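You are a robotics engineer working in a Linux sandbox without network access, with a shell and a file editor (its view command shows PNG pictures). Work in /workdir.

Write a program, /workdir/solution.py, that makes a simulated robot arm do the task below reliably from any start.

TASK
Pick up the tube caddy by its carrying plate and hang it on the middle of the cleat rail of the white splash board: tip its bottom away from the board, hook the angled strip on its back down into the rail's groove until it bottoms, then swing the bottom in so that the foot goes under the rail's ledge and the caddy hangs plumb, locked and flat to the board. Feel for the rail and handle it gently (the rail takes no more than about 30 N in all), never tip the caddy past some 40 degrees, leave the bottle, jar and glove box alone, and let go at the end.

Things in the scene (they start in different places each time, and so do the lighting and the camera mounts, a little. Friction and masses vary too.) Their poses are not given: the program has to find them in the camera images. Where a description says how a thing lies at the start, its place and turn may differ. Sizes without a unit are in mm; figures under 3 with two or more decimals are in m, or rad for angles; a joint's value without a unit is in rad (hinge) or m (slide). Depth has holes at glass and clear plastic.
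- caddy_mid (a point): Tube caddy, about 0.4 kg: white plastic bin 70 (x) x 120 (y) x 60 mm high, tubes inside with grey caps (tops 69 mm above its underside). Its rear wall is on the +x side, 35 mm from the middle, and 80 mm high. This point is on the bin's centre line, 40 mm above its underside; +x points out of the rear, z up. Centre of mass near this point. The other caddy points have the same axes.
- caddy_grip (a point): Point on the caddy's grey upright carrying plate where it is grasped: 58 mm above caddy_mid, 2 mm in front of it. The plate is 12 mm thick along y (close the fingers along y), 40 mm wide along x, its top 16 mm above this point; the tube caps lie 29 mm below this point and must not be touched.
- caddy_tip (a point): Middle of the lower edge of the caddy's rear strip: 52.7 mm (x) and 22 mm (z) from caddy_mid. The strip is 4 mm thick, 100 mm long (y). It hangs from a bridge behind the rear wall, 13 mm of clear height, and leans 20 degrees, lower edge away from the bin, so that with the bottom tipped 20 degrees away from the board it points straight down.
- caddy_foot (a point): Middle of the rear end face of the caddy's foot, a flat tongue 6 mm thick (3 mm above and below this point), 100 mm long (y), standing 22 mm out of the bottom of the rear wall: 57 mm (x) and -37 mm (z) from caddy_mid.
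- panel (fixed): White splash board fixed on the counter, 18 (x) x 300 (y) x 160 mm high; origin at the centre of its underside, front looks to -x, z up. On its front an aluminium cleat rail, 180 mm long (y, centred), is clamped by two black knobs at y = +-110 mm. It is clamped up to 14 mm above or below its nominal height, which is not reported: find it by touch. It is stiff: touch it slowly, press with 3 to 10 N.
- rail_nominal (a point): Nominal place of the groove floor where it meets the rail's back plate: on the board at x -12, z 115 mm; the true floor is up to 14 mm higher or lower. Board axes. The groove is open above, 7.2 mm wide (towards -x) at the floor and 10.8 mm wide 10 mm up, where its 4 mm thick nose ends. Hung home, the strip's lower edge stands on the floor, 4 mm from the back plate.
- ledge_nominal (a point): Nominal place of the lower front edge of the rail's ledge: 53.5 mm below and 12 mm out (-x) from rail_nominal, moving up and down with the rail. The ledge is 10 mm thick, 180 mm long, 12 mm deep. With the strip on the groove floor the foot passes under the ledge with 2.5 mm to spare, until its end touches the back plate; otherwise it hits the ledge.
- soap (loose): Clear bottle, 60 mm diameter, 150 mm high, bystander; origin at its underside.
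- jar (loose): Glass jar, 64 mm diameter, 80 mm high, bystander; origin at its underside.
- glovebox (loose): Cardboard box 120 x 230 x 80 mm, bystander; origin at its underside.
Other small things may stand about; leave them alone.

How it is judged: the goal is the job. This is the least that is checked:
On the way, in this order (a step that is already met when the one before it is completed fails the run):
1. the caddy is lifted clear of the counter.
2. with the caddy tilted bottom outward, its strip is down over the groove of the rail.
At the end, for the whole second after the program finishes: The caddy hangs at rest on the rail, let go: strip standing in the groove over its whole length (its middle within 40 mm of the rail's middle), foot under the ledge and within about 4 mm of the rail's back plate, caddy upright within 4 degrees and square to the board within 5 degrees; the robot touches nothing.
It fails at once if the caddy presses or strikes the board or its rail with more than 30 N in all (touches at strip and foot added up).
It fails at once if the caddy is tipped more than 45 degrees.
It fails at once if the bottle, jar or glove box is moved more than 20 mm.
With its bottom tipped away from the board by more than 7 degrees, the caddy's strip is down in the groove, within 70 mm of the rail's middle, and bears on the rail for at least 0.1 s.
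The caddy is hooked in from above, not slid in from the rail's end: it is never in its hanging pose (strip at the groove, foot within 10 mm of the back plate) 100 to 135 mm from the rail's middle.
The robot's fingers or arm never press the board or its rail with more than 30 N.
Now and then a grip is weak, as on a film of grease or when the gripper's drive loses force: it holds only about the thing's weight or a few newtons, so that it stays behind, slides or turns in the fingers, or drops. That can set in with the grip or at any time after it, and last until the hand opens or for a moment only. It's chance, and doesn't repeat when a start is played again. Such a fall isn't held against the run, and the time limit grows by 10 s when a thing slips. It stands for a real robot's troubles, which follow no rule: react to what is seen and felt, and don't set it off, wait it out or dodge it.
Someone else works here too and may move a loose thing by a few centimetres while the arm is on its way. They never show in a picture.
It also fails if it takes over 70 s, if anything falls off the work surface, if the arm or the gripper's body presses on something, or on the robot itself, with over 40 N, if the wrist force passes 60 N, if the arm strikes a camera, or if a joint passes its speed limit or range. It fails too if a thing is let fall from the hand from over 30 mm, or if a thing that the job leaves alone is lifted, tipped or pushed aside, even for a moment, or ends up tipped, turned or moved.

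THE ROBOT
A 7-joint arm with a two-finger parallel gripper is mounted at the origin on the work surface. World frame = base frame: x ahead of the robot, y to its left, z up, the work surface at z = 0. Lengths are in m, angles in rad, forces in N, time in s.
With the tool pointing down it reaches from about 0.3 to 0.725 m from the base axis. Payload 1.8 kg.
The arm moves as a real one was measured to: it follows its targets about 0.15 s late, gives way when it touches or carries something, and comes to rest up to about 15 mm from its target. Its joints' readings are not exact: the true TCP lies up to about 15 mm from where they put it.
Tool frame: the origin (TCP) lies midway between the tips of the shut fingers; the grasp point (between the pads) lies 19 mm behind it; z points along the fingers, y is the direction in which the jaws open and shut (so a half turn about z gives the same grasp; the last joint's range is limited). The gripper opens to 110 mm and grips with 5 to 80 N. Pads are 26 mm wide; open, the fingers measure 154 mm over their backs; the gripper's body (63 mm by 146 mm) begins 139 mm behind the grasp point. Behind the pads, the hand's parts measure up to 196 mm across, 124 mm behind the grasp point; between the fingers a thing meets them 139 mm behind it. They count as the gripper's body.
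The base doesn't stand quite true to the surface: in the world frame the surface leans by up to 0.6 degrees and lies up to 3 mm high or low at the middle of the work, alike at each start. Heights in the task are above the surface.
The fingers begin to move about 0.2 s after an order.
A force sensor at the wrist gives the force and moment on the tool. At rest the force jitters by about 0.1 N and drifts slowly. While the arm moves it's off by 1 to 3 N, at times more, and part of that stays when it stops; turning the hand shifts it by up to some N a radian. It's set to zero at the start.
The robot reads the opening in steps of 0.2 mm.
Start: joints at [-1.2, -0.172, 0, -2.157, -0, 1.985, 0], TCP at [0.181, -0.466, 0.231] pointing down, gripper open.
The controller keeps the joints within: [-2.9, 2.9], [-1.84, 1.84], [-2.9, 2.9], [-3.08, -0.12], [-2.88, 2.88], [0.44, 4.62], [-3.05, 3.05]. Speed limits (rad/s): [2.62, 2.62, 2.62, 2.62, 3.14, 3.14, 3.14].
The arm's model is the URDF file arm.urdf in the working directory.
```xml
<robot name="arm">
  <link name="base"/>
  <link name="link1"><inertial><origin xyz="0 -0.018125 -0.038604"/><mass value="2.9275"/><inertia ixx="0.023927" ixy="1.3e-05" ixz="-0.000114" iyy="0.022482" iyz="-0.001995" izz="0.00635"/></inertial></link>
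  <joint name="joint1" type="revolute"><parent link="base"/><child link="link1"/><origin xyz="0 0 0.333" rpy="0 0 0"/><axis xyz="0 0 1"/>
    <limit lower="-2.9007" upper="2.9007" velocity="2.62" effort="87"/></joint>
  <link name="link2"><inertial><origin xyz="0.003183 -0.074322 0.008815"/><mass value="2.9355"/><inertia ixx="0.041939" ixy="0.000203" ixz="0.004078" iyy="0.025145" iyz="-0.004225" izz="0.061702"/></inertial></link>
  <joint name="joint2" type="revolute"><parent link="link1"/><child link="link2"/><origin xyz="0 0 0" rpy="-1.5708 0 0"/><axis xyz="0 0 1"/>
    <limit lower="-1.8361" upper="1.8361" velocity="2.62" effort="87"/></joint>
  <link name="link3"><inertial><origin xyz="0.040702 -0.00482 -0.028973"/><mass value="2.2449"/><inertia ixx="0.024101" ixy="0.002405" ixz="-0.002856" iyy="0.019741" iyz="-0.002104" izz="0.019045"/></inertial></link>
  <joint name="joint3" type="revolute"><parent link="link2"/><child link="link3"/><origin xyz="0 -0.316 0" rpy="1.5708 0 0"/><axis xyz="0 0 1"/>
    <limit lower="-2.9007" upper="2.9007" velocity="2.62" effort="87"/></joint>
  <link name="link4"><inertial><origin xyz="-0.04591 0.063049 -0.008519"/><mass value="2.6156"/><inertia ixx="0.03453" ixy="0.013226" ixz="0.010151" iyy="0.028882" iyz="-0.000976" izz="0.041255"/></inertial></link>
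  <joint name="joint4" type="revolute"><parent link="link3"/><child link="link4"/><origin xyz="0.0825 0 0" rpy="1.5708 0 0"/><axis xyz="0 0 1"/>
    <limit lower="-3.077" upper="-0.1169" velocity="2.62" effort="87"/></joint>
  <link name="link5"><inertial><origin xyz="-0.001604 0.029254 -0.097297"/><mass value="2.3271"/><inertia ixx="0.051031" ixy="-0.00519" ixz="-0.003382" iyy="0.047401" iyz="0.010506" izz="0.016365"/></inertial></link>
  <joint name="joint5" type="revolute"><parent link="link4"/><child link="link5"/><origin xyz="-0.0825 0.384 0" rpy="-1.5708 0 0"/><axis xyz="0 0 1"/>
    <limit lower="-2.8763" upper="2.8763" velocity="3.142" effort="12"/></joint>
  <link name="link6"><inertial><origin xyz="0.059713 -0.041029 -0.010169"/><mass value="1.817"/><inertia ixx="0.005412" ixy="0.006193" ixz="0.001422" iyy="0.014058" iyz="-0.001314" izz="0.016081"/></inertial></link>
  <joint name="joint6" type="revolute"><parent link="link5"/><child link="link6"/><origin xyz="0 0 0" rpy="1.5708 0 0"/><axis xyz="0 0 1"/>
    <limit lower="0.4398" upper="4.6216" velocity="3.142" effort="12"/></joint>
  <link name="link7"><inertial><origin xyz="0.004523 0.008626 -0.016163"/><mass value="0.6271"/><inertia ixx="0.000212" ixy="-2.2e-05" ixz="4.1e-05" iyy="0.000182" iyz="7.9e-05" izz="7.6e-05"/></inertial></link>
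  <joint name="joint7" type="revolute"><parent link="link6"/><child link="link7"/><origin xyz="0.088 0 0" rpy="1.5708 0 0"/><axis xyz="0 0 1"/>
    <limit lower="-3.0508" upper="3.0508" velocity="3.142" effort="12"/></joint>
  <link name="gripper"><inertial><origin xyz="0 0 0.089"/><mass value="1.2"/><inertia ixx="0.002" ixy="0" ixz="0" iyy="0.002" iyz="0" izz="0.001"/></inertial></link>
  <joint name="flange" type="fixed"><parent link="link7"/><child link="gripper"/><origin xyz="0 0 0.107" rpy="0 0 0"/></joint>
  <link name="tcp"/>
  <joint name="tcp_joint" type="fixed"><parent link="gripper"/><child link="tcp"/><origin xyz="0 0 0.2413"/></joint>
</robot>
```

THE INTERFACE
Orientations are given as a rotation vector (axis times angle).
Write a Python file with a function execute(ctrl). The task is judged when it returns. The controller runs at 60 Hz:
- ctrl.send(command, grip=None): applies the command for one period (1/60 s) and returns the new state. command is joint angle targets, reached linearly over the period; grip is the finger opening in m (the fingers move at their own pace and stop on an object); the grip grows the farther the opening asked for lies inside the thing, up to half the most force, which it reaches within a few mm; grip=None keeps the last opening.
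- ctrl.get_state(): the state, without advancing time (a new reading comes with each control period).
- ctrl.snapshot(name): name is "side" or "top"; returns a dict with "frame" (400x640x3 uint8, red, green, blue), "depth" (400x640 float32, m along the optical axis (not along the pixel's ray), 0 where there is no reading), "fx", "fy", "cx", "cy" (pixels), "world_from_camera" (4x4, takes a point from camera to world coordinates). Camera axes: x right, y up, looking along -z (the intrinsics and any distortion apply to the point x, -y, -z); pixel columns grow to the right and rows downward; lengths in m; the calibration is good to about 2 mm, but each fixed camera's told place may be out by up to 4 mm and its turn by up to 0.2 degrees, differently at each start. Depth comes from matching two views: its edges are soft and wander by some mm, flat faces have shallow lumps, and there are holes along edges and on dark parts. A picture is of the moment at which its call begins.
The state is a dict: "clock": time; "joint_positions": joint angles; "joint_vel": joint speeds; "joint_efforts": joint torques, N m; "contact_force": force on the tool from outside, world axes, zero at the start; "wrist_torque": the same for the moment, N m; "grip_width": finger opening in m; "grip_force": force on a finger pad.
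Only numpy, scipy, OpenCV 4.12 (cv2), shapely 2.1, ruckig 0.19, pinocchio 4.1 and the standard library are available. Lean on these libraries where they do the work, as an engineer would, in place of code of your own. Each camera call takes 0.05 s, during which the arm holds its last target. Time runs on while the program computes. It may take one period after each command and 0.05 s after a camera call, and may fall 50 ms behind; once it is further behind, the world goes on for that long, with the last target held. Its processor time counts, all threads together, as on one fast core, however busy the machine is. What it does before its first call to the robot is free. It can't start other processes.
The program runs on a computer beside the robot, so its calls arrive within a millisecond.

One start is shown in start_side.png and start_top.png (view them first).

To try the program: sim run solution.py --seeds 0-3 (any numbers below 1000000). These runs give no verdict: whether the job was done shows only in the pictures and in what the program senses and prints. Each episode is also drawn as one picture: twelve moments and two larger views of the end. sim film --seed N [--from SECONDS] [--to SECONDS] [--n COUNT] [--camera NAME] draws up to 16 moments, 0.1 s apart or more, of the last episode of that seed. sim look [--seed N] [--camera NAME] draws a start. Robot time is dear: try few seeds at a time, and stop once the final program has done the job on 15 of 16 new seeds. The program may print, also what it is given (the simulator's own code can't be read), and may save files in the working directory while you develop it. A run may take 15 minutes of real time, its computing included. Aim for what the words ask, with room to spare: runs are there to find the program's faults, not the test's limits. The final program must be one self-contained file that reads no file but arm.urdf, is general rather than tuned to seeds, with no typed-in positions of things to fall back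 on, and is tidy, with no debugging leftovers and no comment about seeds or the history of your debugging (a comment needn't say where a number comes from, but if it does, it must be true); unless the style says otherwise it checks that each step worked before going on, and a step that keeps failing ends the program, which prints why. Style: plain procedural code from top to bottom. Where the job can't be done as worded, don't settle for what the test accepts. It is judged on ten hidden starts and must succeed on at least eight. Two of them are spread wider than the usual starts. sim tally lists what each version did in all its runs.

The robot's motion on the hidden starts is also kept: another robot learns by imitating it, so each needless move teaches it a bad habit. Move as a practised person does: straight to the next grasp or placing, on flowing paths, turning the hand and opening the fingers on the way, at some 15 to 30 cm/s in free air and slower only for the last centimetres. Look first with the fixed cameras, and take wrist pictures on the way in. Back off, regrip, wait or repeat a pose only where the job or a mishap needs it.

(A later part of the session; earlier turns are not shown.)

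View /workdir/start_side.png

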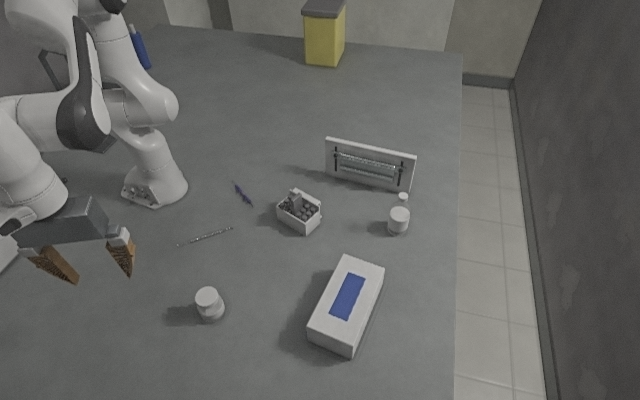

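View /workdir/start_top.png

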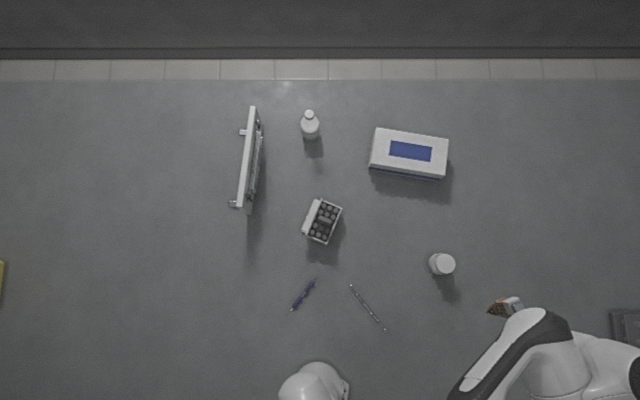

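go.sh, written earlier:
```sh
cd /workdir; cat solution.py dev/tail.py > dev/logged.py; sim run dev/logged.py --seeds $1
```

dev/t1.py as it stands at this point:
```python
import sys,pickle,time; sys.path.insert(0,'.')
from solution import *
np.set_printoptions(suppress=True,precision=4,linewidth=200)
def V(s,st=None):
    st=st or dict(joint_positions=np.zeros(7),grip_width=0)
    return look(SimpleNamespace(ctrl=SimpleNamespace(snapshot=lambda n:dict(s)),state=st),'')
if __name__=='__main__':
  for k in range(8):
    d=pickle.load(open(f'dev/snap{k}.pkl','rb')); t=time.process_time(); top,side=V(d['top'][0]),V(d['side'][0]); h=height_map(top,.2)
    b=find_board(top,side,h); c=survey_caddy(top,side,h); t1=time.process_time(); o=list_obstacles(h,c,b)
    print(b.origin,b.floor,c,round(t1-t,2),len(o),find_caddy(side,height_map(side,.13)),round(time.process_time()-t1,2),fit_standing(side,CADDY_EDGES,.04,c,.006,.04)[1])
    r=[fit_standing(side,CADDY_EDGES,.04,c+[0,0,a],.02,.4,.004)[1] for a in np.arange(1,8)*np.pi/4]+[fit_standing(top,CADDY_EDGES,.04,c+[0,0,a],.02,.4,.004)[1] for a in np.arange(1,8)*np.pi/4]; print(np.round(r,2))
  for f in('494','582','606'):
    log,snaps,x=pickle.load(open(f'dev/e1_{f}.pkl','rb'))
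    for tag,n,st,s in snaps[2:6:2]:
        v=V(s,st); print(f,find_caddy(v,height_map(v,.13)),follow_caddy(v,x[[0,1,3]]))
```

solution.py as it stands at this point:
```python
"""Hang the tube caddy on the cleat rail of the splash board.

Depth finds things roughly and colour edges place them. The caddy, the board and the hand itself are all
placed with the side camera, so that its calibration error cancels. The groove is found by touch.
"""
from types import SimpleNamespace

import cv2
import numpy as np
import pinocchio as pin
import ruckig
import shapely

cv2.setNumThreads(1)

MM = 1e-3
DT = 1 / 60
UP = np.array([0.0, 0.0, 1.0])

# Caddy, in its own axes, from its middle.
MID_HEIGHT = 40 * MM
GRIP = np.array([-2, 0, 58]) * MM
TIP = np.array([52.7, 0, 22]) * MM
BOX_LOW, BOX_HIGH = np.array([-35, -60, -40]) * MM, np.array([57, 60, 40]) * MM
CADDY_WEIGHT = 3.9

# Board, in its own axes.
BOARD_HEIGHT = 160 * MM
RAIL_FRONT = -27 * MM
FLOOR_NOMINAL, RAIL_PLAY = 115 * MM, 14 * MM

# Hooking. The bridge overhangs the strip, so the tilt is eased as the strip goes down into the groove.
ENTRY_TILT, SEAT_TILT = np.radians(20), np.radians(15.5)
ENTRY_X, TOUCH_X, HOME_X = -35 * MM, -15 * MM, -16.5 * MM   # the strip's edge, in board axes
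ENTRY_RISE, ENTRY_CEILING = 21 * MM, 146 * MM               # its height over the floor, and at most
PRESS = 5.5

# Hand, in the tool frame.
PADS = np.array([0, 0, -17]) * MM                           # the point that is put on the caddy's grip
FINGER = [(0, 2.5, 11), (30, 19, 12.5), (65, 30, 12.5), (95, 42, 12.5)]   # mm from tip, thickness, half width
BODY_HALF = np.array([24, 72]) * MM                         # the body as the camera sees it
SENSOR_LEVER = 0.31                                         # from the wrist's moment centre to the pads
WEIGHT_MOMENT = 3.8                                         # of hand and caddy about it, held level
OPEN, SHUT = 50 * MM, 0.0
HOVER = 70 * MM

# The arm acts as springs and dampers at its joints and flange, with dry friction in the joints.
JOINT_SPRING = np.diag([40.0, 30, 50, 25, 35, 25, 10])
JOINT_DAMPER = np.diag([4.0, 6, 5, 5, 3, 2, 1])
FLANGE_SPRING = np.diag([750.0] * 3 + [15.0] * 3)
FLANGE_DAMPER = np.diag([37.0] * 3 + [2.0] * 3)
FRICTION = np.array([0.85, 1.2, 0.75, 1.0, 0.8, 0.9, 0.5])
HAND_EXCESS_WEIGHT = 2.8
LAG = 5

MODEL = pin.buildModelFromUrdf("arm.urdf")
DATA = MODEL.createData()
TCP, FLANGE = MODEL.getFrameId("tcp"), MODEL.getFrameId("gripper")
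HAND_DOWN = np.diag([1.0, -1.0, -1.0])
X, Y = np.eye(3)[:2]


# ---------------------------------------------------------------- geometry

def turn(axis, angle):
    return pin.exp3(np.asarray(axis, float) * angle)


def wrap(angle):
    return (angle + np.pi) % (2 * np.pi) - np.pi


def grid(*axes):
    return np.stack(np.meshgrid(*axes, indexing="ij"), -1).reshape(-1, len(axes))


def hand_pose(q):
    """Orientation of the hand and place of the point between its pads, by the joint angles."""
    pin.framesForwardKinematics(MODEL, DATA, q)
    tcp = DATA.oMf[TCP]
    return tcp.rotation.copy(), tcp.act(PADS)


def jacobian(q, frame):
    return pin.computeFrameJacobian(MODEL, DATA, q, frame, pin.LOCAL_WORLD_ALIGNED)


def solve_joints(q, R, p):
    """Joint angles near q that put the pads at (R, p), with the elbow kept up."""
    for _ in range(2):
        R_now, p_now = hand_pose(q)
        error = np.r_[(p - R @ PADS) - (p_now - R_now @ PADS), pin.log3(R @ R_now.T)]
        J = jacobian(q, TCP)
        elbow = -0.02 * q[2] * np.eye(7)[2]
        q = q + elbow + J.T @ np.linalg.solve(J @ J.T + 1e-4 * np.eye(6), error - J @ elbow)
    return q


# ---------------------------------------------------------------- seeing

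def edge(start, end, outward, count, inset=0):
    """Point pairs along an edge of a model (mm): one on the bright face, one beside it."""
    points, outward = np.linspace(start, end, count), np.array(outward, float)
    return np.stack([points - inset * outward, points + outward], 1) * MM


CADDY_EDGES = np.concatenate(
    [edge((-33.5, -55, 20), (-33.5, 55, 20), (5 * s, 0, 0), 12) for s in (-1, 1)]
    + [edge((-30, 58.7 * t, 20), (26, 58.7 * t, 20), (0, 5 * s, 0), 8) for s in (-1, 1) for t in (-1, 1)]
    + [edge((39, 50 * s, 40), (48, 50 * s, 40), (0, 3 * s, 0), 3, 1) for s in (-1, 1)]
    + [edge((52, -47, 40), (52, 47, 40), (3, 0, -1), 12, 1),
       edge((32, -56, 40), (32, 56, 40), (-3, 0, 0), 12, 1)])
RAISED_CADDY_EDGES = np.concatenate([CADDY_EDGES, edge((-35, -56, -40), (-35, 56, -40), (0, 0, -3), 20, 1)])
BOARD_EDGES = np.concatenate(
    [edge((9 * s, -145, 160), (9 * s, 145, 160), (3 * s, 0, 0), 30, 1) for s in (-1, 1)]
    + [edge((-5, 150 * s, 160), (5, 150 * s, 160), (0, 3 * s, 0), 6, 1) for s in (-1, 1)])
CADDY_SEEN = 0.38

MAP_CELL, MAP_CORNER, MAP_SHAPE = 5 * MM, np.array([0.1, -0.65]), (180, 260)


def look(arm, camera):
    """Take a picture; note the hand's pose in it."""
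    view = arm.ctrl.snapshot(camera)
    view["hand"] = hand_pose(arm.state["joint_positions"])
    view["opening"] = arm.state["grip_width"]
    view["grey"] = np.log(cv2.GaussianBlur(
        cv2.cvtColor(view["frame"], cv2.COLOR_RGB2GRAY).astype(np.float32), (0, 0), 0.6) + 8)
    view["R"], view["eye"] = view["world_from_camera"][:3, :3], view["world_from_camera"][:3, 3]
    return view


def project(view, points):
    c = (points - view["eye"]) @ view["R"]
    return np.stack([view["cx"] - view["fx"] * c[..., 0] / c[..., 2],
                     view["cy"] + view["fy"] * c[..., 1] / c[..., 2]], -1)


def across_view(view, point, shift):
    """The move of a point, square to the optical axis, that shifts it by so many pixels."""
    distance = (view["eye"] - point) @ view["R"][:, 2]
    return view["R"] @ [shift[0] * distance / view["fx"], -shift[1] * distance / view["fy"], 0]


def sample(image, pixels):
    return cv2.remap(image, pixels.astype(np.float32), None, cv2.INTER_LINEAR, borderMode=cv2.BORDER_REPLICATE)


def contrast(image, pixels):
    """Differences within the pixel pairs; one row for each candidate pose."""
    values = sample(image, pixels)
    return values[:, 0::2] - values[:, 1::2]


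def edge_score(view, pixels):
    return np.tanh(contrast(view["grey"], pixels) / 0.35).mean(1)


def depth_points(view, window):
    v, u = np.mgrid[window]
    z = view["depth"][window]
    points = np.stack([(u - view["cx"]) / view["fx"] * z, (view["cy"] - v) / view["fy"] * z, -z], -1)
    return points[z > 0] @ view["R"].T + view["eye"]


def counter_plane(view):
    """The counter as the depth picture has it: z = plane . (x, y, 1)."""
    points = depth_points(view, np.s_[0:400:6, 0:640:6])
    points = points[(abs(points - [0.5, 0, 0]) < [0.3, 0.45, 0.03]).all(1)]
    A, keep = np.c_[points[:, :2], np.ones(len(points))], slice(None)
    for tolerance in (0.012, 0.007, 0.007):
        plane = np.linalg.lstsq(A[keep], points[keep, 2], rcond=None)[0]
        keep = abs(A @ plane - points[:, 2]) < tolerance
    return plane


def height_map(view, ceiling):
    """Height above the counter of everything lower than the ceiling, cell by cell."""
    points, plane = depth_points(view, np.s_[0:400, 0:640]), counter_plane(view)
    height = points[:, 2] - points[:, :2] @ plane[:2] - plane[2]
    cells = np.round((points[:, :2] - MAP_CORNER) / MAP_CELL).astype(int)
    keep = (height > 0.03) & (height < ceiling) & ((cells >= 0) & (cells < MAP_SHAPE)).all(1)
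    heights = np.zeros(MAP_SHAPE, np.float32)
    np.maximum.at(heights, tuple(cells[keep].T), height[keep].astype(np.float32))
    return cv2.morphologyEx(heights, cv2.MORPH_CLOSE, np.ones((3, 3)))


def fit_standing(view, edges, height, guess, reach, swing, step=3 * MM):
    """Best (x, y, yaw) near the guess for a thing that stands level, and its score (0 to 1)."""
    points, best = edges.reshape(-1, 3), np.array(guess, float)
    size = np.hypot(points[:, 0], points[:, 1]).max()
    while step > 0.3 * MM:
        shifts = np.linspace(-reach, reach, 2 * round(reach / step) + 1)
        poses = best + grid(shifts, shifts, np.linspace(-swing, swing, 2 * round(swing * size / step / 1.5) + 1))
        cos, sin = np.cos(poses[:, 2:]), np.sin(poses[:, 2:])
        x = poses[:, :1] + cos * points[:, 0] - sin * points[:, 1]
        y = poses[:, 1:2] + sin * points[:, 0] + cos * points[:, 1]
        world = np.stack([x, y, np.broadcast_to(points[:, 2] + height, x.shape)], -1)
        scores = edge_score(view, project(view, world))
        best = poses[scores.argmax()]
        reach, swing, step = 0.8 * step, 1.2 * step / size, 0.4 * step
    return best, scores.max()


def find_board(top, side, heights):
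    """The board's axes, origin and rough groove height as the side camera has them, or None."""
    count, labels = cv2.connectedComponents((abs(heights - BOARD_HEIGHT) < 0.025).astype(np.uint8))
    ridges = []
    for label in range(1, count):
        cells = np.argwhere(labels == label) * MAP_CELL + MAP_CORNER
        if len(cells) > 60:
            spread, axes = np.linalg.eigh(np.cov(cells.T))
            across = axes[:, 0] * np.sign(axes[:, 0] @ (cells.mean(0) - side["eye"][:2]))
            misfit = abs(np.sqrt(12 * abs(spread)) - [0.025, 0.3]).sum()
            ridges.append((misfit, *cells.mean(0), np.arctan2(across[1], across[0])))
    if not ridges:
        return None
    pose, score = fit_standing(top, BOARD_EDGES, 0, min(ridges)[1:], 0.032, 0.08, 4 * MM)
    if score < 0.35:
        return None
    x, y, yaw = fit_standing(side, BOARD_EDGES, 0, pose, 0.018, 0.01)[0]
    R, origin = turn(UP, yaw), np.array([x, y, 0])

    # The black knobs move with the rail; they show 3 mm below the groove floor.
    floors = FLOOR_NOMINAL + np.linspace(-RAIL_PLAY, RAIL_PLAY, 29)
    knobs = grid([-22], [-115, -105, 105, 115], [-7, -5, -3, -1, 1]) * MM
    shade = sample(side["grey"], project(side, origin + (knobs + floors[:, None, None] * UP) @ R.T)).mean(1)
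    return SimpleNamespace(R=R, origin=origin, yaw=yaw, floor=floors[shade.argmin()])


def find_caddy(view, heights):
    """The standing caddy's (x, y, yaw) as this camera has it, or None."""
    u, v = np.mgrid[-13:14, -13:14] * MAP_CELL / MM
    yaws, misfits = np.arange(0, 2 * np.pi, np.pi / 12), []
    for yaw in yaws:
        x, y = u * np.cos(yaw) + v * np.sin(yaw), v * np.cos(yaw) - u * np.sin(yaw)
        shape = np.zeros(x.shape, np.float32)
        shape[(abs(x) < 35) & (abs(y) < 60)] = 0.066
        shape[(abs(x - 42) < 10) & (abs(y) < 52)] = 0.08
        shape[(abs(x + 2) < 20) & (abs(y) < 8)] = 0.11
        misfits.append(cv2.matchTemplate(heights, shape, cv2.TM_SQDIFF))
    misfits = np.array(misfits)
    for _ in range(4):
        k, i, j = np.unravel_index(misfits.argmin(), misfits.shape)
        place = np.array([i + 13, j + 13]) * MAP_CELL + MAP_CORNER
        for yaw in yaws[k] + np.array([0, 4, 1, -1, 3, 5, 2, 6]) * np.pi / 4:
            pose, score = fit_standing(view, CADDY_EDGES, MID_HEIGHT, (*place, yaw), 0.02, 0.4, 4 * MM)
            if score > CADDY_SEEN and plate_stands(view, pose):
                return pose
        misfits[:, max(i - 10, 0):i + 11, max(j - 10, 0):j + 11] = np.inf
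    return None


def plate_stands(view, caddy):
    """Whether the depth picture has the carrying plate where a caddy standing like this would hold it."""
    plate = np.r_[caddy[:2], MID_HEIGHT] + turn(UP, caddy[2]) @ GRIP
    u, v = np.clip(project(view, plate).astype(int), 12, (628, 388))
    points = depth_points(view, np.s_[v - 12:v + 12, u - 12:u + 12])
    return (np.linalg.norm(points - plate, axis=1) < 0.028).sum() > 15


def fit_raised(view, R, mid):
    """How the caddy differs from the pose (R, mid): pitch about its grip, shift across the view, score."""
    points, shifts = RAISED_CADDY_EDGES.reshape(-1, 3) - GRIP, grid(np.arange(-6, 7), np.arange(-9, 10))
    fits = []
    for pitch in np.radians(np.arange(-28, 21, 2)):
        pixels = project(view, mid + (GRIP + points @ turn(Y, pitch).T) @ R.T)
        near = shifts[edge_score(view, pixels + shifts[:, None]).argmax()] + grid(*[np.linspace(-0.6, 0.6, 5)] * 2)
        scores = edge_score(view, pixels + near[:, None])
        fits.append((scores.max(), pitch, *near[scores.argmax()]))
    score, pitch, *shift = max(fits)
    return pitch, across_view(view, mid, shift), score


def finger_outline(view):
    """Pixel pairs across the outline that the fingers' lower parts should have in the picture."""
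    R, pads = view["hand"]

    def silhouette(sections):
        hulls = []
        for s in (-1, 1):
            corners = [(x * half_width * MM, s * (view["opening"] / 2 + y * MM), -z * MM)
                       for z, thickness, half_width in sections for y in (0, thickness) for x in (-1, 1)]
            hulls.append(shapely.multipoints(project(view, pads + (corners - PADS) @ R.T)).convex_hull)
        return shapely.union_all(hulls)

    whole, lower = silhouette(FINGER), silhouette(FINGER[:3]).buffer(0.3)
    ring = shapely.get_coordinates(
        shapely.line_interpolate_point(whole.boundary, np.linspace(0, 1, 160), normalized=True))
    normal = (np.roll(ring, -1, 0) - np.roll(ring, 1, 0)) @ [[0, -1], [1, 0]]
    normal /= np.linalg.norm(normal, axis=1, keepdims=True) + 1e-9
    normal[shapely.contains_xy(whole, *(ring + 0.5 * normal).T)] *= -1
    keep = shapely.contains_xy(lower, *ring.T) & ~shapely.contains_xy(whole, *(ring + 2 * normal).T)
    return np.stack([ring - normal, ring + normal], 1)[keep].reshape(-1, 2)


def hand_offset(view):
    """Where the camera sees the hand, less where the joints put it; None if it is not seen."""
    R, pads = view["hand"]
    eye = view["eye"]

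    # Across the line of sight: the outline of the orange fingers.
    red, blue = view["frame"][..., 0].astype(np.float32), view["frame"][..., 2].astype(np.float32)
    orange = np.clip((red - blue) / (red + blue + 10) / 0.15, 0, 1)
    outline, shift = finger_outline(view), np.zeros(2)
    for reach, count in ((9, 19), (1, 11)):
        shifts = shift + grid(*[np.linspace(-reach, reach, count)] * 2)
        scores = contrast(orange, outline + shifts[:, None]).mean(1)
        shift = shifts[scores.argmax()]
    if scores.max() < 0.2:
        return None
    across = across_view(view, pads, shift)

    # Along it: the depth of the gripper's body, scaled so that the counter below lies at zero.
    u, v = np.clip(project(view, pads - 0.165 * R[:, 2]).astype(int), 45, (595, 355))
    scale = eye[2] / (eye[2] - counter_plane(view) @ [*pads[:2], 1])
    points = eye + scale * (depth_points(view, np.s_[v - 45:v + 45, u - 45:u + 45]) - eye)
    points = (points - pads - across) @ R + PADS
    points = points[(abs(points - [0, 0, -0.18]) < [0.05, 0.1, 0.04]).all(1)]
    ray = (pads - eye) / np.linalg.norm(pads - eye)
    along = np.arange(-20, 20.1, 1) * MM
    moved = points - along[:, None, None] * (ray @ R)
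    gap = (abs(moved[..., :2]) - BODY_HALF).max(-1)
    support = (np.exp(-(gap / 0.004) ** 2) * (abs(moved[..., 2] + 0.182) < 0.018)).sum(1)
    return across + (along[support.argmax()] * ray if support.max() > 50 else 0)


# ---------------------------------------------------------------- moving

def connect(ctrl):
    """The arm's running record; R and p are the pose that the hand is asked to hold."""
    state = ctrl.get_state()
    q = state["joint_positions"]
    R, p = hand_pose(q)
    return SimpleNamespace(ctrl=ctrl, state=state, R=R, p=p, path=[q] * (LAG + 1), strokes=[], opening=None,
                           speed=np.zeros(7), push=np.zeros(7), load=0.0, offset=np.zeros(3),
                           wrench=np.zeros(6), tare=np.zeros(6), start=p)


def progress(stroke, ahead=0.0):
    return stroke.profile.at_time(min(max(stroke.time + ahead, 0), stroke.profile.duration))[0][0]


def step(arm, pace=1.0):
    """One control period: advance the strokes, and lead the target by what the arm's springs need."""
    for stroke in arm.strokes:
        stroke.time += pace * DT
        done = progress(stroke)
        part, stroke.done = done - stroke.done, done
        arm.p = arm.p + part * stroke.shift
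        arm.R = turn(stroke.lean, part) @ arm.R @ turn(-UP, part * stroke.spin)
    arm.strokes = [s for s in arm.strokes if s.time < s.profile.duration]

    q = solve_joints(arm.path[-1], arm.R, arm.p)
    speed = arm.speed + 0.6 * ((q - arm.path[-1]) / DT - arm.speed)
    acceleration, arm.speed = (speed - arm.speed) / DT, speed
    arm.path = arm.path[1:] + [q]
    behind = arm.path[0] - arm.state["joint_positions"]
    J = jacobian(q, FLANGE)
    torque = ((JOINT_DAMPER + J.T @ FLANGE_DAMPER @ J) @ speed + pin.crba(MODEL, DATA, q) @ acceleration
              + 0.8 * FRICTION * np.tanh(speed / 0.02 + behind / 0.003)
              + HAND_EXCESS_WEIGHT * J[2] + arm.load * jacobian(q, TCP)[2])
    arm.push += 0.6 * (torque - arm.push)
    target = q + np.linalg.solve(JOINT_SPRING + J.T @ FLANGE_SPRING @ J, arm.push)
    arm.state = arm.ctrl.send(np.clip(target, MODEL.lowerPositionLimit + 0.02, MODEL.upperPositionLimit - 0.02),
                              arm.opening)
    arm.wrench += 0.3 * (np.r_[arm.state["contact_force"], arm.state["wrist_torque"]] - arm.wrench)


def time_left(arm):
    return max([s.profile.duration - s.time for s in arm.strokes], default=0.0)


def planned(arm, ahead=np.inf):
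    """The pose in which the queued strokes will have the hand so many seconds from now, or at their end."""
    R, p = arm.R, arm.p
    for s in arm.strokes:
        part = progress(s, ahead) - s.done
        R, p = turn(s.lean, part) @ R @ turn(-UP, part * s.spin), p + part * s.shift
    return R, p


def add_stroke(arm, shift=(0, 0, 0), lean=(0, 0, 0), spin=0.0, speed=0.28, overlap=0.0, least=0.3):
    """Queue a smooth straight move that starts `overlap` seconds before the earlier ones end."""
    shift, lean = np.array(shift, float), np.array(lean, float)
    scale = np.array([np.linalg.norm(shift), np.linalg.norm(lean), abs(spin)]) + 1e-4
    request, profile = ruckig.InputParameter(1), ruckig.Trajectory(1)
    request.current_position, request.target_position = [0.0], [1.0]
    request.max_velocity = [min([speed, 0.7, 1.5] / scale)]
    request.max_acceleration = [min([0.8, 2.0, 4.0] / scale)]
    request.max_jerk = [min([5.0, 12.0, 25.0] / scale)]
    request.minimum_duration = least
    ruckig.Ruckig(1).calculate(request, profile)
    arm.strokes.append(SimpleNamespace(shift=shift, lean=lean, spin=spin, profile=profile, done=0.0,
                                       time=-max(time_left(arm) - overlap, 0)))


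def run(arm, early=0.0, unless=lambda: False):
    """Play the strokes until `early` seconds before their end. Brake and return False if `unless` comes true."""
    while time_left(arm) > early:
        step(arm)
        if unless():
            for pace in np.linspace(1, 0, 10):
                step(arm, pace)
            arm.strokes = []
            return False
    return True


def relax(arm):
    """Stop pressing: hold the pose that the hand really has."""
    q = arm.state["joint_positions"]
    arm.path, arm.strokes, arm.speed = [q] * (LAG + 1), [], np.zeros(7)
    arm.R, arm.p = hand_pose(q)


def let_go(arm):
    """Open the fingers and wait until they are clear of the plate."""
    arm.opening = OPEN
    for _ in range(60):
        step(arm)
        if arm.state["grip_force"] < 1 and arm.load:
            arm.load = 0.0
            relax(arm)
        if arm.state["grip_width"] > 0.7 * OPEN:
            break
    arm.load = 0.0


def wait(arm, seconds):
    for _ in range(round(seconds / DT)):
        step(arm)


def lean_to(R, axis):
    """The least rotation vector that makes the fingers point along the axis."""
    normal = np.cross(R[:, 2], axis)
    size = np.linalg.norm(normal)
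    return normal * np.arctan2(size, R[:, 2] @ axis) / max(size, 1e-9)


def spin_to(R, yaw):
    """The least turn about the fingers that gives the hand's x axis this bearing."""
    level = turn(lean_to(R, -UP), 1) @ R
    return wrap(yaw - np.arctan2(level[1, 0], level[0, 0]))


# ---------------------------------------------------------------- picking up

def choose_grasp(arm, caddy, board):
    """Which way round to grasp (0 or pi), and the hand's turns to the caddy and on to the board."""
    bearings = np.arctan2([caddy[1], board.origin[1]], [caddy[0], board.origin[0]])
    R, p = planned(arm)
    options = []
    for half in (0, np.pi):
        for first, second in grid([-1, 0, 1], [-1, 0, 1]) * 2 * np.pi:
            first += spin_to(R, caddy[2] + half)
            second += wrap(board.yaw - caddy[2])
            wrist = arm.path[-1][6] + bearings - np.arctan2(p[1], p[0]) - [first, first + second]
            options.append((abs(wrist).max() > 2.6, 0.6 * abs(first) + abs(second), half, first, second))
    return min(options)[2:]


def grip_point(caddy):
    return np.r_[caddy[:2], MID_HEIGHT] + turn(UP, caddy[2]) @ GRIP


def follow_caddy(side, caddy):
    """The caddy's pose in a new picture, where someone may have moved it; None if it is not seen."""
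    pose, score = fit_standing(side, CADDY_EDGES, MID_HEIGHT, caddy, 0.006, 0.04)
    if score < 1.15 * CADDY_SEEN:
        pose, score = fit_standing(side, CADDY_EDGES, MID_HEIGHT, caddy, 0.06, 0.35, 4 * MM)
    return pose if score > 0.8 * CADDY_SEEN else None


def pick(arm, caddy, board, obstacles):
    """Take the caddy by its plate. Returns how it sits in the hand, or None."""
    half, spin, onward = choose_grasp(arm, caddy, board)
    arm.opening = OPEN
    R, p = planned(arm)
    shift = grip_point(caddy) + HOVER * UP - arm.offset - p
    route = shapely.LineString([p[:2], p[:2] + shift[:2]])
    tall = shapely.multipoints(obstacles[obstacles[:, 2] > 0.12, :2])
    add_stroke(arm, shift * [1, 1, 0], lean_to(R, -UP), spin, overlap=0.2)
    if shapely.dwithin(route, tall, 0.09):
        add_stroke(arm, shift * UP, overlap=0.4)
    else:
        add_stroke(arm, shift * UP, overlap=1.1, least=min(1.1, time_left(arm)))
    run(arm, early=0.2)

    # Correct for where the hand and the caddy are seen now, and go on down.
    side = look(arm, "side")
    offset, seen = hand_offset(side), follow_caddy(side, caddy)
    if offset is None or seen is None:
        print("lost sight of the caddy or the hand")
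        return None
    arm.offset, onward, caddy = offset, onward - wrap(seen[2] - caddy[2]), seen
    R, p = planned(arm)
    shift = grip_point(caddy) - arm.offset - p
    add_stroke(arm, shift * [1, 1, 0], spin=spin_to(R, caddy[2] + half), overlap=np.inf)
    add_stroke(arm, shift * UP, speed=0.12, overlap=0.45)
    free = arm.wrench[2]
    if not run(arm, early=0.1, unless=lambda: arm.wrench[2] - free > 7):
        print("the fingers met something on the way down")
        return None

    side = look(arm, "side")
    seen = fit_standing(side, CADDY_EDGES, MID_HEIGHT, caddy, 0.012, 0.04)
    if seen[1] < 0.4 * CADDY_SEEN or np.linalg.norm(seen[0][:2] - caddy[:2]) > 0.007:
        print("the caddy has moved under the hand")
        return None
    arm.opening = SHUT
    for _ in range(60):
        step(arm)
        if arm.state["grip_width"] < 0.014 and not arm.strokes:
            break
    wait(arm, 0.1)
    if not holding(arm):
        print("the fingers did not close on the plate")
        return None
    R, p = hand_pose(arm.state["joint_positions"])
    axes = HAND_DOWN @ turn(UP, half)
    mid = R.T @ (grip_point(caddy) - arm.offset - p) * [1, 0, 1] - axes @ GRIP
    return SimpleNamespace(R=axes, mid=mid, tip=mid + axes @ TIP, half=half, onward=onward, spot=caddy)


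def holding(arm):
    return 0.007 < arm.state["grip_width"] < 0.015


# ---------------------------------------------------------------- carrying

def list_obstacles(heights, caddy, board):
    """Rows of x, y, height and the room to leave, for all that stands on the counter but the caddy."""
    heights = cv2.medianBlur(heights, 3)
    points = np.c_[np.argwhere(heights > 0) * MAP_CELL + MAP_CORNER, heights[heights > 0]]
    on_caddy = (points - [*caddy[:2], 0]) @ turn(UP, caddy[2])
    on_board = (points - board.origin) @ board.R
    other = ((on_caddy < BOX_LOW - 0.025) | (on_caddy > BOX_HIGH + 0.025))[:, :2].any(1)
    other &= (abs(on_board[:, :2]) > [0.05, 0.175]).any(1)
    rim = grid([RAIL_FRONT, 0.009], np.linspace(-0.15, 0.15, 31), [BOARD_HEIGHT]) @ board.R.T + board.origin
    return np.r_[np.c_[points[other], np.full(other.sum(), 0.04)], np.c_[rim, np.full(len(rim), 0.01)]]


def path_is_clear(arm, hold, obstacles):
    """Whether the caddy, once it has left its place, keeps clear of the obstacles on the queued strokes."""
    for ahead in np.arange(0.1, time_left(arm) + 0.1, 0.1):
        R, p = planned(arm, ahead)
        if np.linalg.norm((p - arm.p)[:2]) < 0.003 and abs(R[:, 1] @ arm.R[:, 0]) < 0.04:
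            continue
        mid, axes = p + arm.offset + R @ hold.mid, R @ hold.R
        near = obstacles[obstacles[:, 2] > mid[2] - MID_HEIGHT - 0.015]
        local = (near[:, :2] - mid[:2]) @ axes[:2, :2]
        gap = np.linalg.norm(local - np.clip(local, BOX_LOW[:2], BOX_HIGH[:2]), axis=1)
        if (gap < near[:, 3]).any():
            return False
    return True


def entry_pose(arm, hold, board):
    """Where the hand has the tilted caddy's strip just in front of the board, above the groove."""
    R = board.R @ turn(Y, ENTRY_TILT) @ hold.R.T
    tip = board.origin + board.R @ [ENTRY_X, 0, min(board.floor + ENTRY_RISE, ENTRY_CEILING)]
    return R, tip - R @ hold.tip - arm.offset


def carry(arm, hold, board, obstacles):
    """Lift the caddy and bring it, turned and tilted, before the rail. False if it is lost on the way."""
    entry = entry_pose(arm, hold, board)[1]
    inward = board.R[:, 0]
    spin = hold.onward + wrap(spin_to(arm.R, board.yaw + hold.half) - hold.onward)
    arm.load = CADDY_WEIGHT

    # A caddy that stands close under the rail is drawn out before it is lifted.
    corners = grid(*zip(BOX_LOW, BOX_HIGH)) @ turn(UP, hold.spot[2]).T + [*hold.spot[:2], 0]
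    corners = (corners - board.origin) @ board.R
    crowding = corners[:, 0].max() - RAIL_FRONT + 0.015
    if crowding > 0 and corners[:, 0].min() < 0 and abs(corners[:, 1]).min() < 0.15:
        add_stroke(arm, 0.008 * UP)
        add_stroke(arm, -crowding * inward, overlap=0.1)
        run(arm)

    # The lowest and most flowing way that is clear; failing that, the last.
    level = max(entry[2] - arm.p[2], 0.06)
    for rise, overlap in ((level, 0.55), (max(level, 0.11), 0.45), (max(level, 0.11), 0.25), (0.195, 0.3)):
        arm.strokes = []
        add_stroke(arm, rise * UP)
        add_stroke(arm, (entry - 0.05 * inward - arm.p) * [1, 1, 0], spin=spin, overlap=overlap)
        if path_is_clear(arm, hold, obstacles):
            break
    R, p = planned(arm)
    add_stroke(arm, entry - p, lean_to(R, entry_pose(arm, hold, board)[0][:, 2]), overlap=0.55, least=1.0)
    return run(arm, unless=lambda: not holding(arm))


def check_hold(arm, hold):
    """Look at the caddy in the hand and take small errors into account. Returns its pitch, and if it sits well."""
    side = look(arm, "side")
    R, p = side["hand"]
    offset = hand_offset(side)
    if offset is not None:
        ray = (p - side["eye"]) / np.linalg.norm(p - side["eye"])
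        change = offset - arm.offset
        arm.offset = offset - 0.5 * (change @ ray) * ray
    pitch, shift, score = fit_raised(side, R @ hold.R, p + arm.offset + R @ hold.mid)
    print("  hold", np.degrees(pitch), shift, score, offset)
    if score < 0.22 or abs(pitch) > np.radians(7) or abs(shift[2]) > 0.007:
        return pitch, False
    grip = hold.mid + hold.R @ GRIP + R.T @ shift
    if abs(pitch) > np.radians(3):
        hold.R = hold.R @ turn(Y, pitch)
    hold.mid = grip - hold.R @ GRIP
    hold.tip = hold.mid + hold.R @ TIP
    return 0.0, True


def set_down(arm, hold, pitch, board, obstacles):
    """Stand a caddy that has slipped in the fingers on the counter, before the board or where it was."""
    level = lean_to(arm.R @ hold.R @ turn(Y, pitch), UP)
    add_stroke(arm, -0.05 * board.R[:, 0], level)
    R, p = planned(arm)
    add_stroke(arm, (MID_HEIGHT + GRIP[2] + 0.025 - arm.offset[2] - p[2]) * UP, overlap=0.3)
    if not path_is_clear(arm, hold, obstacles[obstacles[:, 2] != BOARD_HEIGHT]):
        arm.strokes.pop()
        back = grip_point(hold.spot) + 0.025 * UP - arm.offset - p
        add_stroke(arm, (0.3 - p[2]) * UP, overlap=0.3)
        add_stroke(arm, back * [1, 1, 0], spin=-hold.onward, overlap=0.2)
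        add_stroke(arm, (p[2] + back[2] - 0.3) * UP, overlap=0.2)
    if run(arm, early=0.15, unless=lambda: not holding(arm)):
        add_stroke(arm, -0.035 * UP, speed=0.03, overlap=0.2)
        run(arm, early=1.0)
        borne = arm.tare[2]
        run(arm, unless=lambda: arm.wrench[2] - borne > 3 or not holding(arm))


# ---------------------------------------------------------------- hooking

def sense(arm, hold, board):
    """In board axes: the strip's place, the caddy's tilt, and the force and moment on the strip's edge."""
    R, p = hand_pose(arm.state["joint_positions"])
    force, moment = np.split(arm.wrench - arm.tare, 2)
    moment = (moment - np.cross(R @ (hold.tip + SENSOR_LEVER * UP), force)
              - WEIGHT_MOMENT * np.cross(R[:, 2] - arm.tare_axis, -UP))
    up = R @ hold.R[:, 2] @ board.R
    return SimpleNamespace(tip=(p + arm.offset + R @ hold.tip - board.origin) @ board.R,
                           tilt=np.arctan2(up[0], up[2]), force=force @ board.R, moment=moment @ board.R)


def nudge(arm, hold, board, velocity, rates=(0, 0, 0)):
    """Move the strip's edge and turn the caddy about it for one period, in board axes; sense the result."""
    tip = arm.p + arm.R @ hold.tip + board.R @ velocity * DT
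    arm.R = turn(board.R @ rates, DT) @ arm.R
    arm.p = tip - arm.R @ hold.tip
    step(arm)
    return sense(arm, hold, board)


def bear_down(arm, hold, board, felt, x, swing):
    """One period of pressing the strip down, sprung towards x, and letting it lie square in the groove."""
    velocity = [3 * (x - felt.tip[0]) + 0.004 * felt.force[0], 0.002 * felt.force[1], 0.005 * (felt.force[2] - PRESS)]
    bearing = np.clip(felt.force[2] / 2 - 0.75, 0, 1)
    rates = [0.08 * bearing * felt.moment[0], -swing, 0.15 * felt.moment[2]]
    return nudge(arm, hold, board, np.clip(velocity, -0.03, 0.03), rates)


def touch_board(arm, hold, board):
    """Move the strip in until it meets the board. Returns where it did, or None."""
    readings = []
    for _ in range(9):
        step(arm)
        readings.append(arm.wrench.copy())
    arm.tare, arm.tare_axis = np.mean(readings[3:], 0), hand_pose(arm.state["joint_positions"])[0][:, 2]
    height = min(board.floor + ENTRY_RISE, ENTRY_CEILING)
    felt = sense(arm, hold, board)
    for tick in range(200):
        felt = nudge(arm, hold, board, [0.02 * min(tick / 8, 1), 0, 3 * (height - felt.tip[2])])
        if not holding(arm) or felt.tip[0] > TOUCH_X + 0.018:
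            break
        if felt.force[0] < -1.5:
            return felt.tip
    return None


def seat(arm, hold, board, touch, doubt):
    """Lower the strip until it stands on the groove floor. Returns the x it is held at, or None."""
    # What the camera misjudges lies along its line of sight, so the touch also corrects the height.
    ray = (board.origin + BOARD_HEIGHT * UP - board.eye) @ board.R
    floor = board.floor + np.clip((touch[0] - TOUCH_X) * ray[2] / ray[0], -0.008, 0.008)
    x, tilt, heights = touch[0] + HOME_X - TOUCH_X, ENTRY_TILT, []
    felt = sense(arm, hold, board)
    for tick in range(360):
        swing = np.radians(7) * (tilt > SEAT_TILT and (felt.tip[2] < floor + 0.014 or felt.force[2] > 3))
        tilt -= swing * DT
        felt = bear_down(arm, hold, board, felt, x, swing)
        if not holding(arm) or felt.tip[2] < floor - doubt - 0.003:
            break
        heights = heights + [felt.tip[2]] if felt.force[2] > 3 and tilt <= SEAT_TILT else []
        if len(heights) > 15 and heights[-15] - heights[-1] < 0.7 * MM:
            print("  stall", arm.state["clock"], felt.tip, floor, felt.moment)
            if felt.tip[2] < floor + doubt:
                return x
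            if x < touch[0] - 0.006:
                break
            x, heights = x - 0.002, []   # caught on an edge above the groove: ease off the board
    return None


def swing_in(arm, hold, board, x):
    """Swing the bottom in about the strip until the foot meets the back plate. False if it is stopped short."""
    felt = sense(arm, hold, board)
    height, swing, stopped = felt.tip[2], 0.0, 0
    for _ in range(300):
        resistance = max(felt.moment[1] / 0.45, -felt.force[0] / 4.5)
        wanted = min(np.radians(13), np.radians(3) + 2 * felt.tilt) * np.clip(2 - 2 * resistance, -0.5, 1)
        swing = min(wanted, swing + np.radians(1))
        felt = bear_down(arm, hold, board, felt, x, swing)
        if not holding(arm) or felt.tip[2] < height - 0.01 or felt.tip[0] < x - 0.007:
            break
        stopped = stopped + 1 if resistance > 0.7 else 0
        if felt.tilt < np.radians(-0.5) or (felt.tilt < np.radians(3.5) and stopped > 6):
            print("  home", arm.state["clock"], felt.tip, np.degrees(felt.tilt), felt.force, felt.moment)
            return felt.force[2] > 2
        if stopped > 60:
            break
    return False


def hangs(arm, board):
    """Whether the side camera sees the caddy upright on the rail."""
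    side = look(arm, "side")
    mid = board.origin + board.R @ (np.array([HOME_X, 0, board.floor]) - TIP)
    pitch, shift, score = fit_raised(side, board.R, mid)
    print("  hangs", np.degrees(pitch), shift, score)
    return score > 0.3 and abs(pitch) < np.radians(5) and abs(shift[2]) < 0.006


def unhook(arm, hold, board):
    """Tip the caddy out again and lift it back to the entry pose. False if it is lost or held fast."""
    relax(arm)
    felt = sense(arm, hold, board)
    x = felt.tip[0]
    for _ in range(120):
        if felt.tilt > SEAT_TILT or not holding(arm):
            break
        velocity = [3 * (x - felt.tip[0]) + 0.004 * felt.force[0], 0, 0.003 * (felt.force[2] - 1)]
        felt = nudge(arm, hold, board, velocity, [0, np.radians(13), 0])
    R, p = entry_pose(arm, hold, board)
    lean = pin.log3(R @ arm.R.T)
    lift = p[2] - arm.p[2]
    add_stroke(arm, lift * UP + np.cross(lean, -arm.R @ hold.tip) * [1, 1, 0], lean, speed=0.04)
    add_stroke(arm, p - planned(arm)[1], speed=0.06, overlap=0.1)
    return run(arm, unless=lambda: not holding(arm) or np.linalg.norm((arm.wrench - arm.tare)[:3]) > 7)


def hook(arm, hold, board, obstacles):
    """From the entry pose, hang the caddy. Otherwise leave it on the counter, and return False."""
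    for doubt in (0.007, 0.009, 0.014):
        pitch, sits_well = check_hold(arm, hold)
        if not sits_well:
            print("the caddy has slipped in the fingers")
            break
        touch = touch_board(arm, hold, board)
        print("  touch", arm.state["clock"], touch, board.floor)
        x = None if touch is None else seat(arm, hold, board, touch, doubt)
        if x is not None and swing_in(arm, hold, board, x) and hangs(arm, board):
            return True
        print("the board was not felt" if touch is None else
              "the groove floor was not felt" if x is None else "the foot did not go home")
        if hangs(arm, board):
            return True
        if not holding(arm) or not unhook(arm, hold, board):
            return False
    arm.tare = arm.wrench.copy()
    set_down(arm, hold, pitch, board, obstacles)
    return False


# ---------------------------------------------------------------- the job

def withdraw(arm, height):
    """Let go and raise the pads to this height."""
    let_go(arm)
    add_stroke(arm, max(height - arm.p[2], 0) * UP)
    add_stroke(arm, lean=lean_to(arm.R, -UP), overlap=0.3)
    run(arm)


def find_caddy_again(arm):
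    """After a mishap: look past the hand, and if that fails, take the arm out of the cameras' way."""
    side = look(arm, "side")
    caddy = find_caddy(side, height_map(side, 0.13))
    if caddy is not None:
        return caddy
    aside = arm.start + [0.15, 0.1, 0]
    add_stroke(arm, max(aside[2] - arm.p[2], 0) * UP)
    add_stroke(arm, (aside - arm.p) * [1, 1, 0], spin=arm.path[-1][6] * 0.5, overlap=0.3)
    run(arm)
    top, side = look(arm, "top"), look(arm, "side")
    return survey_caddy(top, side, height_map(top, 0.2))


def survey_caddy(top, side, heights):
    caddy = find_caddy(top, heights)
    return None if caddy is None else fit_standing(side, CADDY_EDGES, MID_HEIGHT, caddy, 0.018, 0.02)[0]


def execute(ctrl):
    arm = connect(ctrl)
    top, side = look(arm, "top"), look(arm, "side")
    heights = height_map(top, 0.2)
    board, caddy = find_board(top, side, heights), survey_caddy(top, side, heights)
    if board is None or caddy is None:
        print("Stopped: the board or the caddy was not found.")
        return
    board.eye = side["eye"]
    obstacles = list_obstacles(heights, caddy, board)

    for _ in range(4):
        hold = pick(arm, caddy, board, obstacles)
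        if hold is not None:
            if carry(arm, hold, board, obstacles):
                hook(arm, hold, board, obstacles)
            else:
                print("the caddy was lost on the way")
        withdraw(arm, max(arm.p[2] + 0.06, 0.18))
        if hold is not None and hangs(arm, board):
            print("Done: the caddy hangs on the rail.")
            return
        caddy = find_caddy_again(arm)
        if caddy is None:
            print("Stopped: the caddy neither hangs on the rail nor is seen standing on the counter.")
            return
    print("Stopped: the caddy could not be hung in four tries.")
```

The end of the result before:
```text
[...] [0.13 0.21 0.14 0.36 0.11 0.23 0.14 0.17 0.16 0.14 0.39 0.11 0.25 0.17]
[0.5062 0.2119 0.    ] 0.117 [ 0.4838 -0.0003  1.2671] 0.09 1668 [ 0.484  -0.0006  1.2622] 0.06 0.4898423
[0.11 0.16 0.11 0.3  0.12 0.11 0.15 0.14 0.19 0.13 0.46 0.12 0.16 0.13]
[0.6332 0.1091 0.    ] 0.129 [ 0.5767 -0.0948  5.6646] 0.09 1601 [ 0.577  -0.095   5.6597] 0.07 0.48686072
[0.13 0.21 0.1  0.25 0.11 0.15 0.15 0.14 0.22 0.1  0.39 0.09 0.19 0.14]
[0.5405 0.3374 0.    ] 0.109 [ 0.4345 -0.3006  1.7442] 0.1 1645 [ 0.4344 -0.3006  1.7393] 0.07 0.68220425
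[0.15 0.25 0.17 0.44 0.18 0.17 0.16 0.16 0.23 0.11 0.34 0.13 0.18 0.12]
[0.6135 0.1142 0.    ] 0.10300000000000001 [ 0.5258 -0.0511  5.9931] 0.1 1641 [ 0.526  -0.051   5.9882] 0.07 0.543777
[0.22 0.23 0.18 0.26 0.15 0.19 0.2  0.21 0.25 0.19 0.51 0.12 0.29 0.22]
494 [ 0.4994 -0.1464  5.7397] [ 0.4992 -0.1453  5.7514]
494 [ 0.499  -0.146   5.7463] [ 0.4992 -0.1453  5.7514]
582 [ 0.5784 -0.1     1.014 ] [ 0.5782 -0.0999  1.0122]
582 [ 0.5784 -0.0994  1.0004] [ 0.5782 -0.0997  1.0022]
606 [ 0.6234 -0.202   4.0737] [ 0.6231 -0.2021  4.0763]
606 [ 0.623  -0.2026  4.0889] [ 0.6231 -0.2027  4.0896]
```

```bash
cd /workdir; cat > dev/ed.py <<'E'
def edit(*pairs):
    s=open('/workdir/solution.py').read()
    for a,b in pairs:
        if isinstance(a,tuple):
            i=s.index(a[0]); j=s.index(a[1],i); s=s[:i]+b+s[j:]
        else:
            assert s.count(a)==1,(s.count(a),a); s=s.replace(a,b)
    open('/workdir/solution.py','w').write(s)
E
python3 - <<'E'
import sys; sys.path.insert(0,'dev')
from ed import edit
edit((("    points, best = edges.reshape","def find_board"),'''    points, place, yaw = edges.reshape(-1, 3), np.array([guess[0], guess[1], height]), guess[2]
    size = np.hypot(points[:, 0], points[:, 1]).max()
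    while step > 0.3 * MM:
        line = np.linspace(-reach, reach, 2 * round(reach / step) + 1)
        places = place + grid(line, line, [0])
        middle = points[:, 2].mean() * UP
        shifts = (project(view, places + middle) - project(view, place + middle)).astype(np.float32)
        yaws = yaw + np.linspace(-swing, swing, 2 * round(swing * size / step / 1.5) + 1)
        outlines = [project(view, place + points @ turn(UP, a).T).astype(np.float32) for a in yaws]
        scores = np.array([edge_score(view, outline + shifts[:, None]) for outline in outlines])
        k, i = np.unravel_index(scores.argmax(), scores.shape)
        place, yaw = places[i], yaws[k]
        reach, swing, step = 0.8 * step, 1.2 * step / size, 0.4 * step
    return np.array([place[0], place[1], yaw]), scores.max()


'''),
('''        for yaw in yaws[k] + np.array([0, 4, 1, -1, 3, 5, 2, 6]) * np.pi / 4:
            pose, score = fit_standing(view, CADDY_EDGES, MID_HEIGHT, (*place, yaw), 0.02, 0.4, 4 * MM)
            if score > CADDY_SEEN and plate_stands(view, pose):
                return pose
''','''        pose, score = max((fit_standing(view, CADDY_EDGES, MID_HEIGHT, (*place, yaw), 0.024, 0.4)
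                           for yaw in yaws[k] + np.arange(8) * np.pi / 4), key=lambda fit: fit[1])
        if score > CADDY_SEEN and plate_stands(view, pose):
            return pose
'''),
(("def follow_caddy","def pick"),""),
('''    offset, seen = hand_offset(side), follow_caddy(side, caddy)
    if offset is None or seen is None:
''','''    offset = hand_offset(side)
    seen, score = fit_standing(side, CADDY_EDGES, MID_HEIGHT, caddy, 0.056, 0.35, 4 * MM)
    print("  hover", arm.state["clock"], offset, seen - caddy, score)
    if offset is None or score < 0.85 * CADDY_SEEN:
'''),
('''    seen = fit_standing(side, CADDY_EDGES, MID_HEIGHT, caddy, 0.012, 0.04)
    if seen[1] < 0.4 * CADDY_SEEN or np.linalg.norm(seen[0][:2] - caddy[:2]) > 0.007:
''','''    seen, score = fit_standing(side, CADDY_EDGES, MID_HEIGHT, caddy, 0.012, 0.04)
    print("  low", arm.state["clock"], hand_offset(side), seen - caddy, score)
    if score < 0.4 * CADDY_SEEN or np.linalg.norm(seen[:2] - caddy[:2]) > 0.007:
'''))
E
sed -i 's/follow_caddy(v,x\[\[0,1,3\]\]))/(t:=time.process_time())*0,fit_standing(v,CADDY_EDGES,.04,x[[0,1,3]]+[.03,-.02,.15],.056,.35,.004),time.process_time()-t)/; /r=\[fit_standing/d' dev/t1.py
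OMP_NUM_THREADS=1 OPENBLAS_NUM_THREADS=1 python3 dev/t1.py && bash dev/go.sh 2-5
```

```text
[0.6554 0.2418 0.    ] 0.11 [ 0.4993 -0.1461  5.7495] 0.16 1682 [ 0.4993 -0.1465  5.7447] 0.13 0.58757615
[0.5616 0.1515 0.    ] 0.10500000000000001 [ 0.4907 -0.0612  5.3225] 0.16 1715 [ 0.4907 -0.061   5.3176] 0.14 0.5315191
[0.5193 0.2385 0.    ] 0.117 [ 0.6063 -0.1938  4.0753] 0.14 1594 [ 0.6063 -0.1935  4.0803] 0.13 0.63794214
[0.5863 0.2344 0.    ] 0.123 [ 0.5783 -0.0998  1.0053] 0.15 1695 [ 0.5787 -0.1     1.0054] 0.14 0.6042829
[0.5057 0.2119 0.    ] 0.117 [ 0.4837 -0.0004  1.2621] 0.14 1668 [ 0.4838 -0.0003  1.2672] 0.13 0.49017304
[0.6332 0.1091 0.    ] 0.129 [ 0.5767 -0.0954  5.666 ] 0.15 1601 [ 0.5765 -0.095   5.668 ] 0.13 0.48721316
[0.5401 0.3374 0.    ] 0.109 [ 0.4345 -0.301   1.7459] 0.14 1645 [ 0.4345 -0.3007  1.741 ] 0.13 0.68116635
[0.6135 0.1142 0.    ] 0.10300000000000001 [ 0.5256 -0.0507  6.0014] 0.15 1641 [ 0.5258 -0.0513  5.9846] 0.13 0.5424833
494 [ 0.4993 -0.1465  5.7447] 0.0 (array([ 0.4994, -0.1463,  5.7465]), np.float32(0.5833618)) 0.02095635900000037
494 [ 0.4993 -0.1463  5.7496] 0.0 (array([ 0.4994, -0.1463,  5.7465]), np.float32(0.57182354)) 0.02259249600000013
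582 [ 0.5782 -0.1     1.0054] 0.0 (array([ 0.578 , -0.1   ,  1.0071]), np.float32(0.5677912)) 0.021041556999999766
582 [ 0.5782 -0.0995  1.0054] 0.0 (array([ 0.5786, -0.0996,  1.0071]), np.float32(0.59475493)) 0.021836384999999847
606 [ 0.623  -0.2022  4.0753] 0.0 (array([ 0.6229, -0.2021,  4.0712]), np.float32(0.6143711)) 0.02209988400000018
606 [ 0.6233 -0.2025  4.0903] 0.0 (array([ 0.6229, -0.2027,  4.0845]), np.float32(0.6389631)) 0.02330304399999994
seed 2: ran (14.63 s, 0.08 s of it while the program computed)
  peaks (forces smoothed over 0.04 s; joint_speed as a share of its limit): {'wrist_N': 6.06, 'joint_speed': 0.6}; upsets: ['caddy was moved 19 mm at 2.1 s']
  printed:
      hover 2.3167 [-0.0015  0.0067 -0.0033] [ 0.017  -0.009   0.0133] 0.634501
      low 3.2333 [-0.0017  0.0064 -0.0034] [0. 0. 0.] 0.53631264
      hold -2.0 [0. 0. 0.] 0.45957336 [-0.006   0.0032 -0.0038]
      touch 8.7333 [-0.012   0.0032  0.138 ] 0.117
      stall 10.3 [-0.0136  0.0036  0.1146] 0.11455723107042196 [-0.1625  0.0115 -0.0412]
      home 12.1167 [-0.0145  0.0031  0.1145] -0.5254921700288895 [-0.4358  0.1557  6.0086] [ 0.0267  0.2756 -0.0015]
      hangs 0.0 [-0.0024  0.0001  0.0006] 0.47701246
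      hangs 0.0 [-0.0024  0.0001  0.0006] 0.5991
    Done: the caddy hangs on the rail.
    log 56981
seed 3: ran (14.55 s, 0.05 s of it while the program computed)
  peaks (forces smoothed over 0.04 s; joint_speed as a share of its limit): {'wrist_N': 6.13, 'joint_speed': 0.48}; upsets: ['caddy was moved 25 mm at 1.6 s']
  printed:
      hover 2.7 [-0.0036  0.0019 -0.0042] [-0.0126  0.021   0.    ] 0.5251169
      low 3.5833 [-0.0045 -0.001  -0.0011] [-0.0005  0.0005  0.01  ] 0.438694
      hold -2.0 [-0.0018 -0.0012 -0.0006] 0.5488376 [-0.0054 -0.0007 -0.0074]
      touch 9.0167 [-0.0103  0.0034  0.1261] 0.10500000000000001
      stall 10.4667 [-0.0125  0.0028  0.1001] 0.10116520682118181 [-0.233   0.0868 -0.0323]
      home 12.05 [-0.0148  0.003   0.0999] 0.6529059345163489 [-1.9942  0.0595  5.9989] [ 0.0438  0.3278 -0.0068]
      hangs 0.0 [-0.0021 -0.0006 -0.    ] 0.5874861
      hangs 0.0 [-0.0029 -0.0008 -0.    ] 0.68624187
    Done: the caddy hangs on the rail.
    log 54683
seed 4: ran (12.92 s, 0.09 s of it while the program computed)
  peaks (forces smoothed over 0.04 s; joint_speed as a share of its limit): {'wrist_N': 6.86, 'joint_speed': 0.33}
  printed:
      hover 2.4917 [-0.0095  0.0036 -0.0035] [-0.0006 -0.0006  0.0133] 0.46773186
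      low 3.3083 [-0.0113  0.0028 -0.001 ] [ 0.0005  0.     -0.01  ] 0.3582906
      hold -2.0 [-0.0004 -0.0018 -0.0015] 0.27778432 [-0.0123  0.0022 -0.0039]
      touch 7.1917 [-0.0129  0.002   0.1379] 0.117
      stall 8.5583 [-0.0144  0.0017  0.1173] 0.11535033953150589 [-0.239   0.0378  0.0292]
      home 10.425 [-0.0168  0.0015  0.1161] -0.5195227156065757 [-1.3766  0.4039  5.9171] [-0.0557  0.2524  0.0104]
      hangs 0.0 [-0.0002  0.0007  0.0007] 0.35972333
      hangs -2.0 [0. 0. 0.] 0.4157543
    Done: the caddy hangs on the rail.
    log 18524
seed 5: ran (13.29 s, 0.11 s of it while the program computed)
  peaks (forces smoothed over 0.04 s; joint_speed as a share of its limit): {'wrist_N': 5.61, 'joint_speed': 0.48}
  printed:
      hover 2.4583 [-0.0072  0.0035 -0.0005] [0. 0. 0.] 0.5273286
      low 3.3083 [-0.0086  0.0017  0.0037] [ 0.     -0.0005 -0.0151] 0.4516724
      hold -2.0 [-0.001   0.0041  0.004 ] 0.5651346 [-0.0091  0.0036 -0.0082]
      touch 7.7083 [-0.0141  0.0015  0.1241] 0.10300000000000001
      stall 9.0583 [-0.0162  0.001   0.102 ] 0.10223355932327384 [-0.2114  0.0175 -0.027 ]
      home 10.8083 [-0.0186  0.0012  0.1026] -0.11628628273181307 [-2.1762  0.246   6.1412] [ 0.0046  0.3643 -0.0036]
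      hangs 0.0 [-0.0019 -0.0012 -0.0006] 0.55096316
      hangs 0.0 [-0.0021 -0.0005  0.    ] 0.65195423
    Done: the caddy hangs on the rail.
    log 39039
seed 2 drawn, picture: /workdir/pics/film_17_2.png
seed 3 drawn, picture: /workdir/pics/film_17_3.png
seed 4 drawn, picture: /workdir/pics/film_17_4.png
seed 5 drawn, picture: /workdir/pics/film_17_5.png
4 run
```

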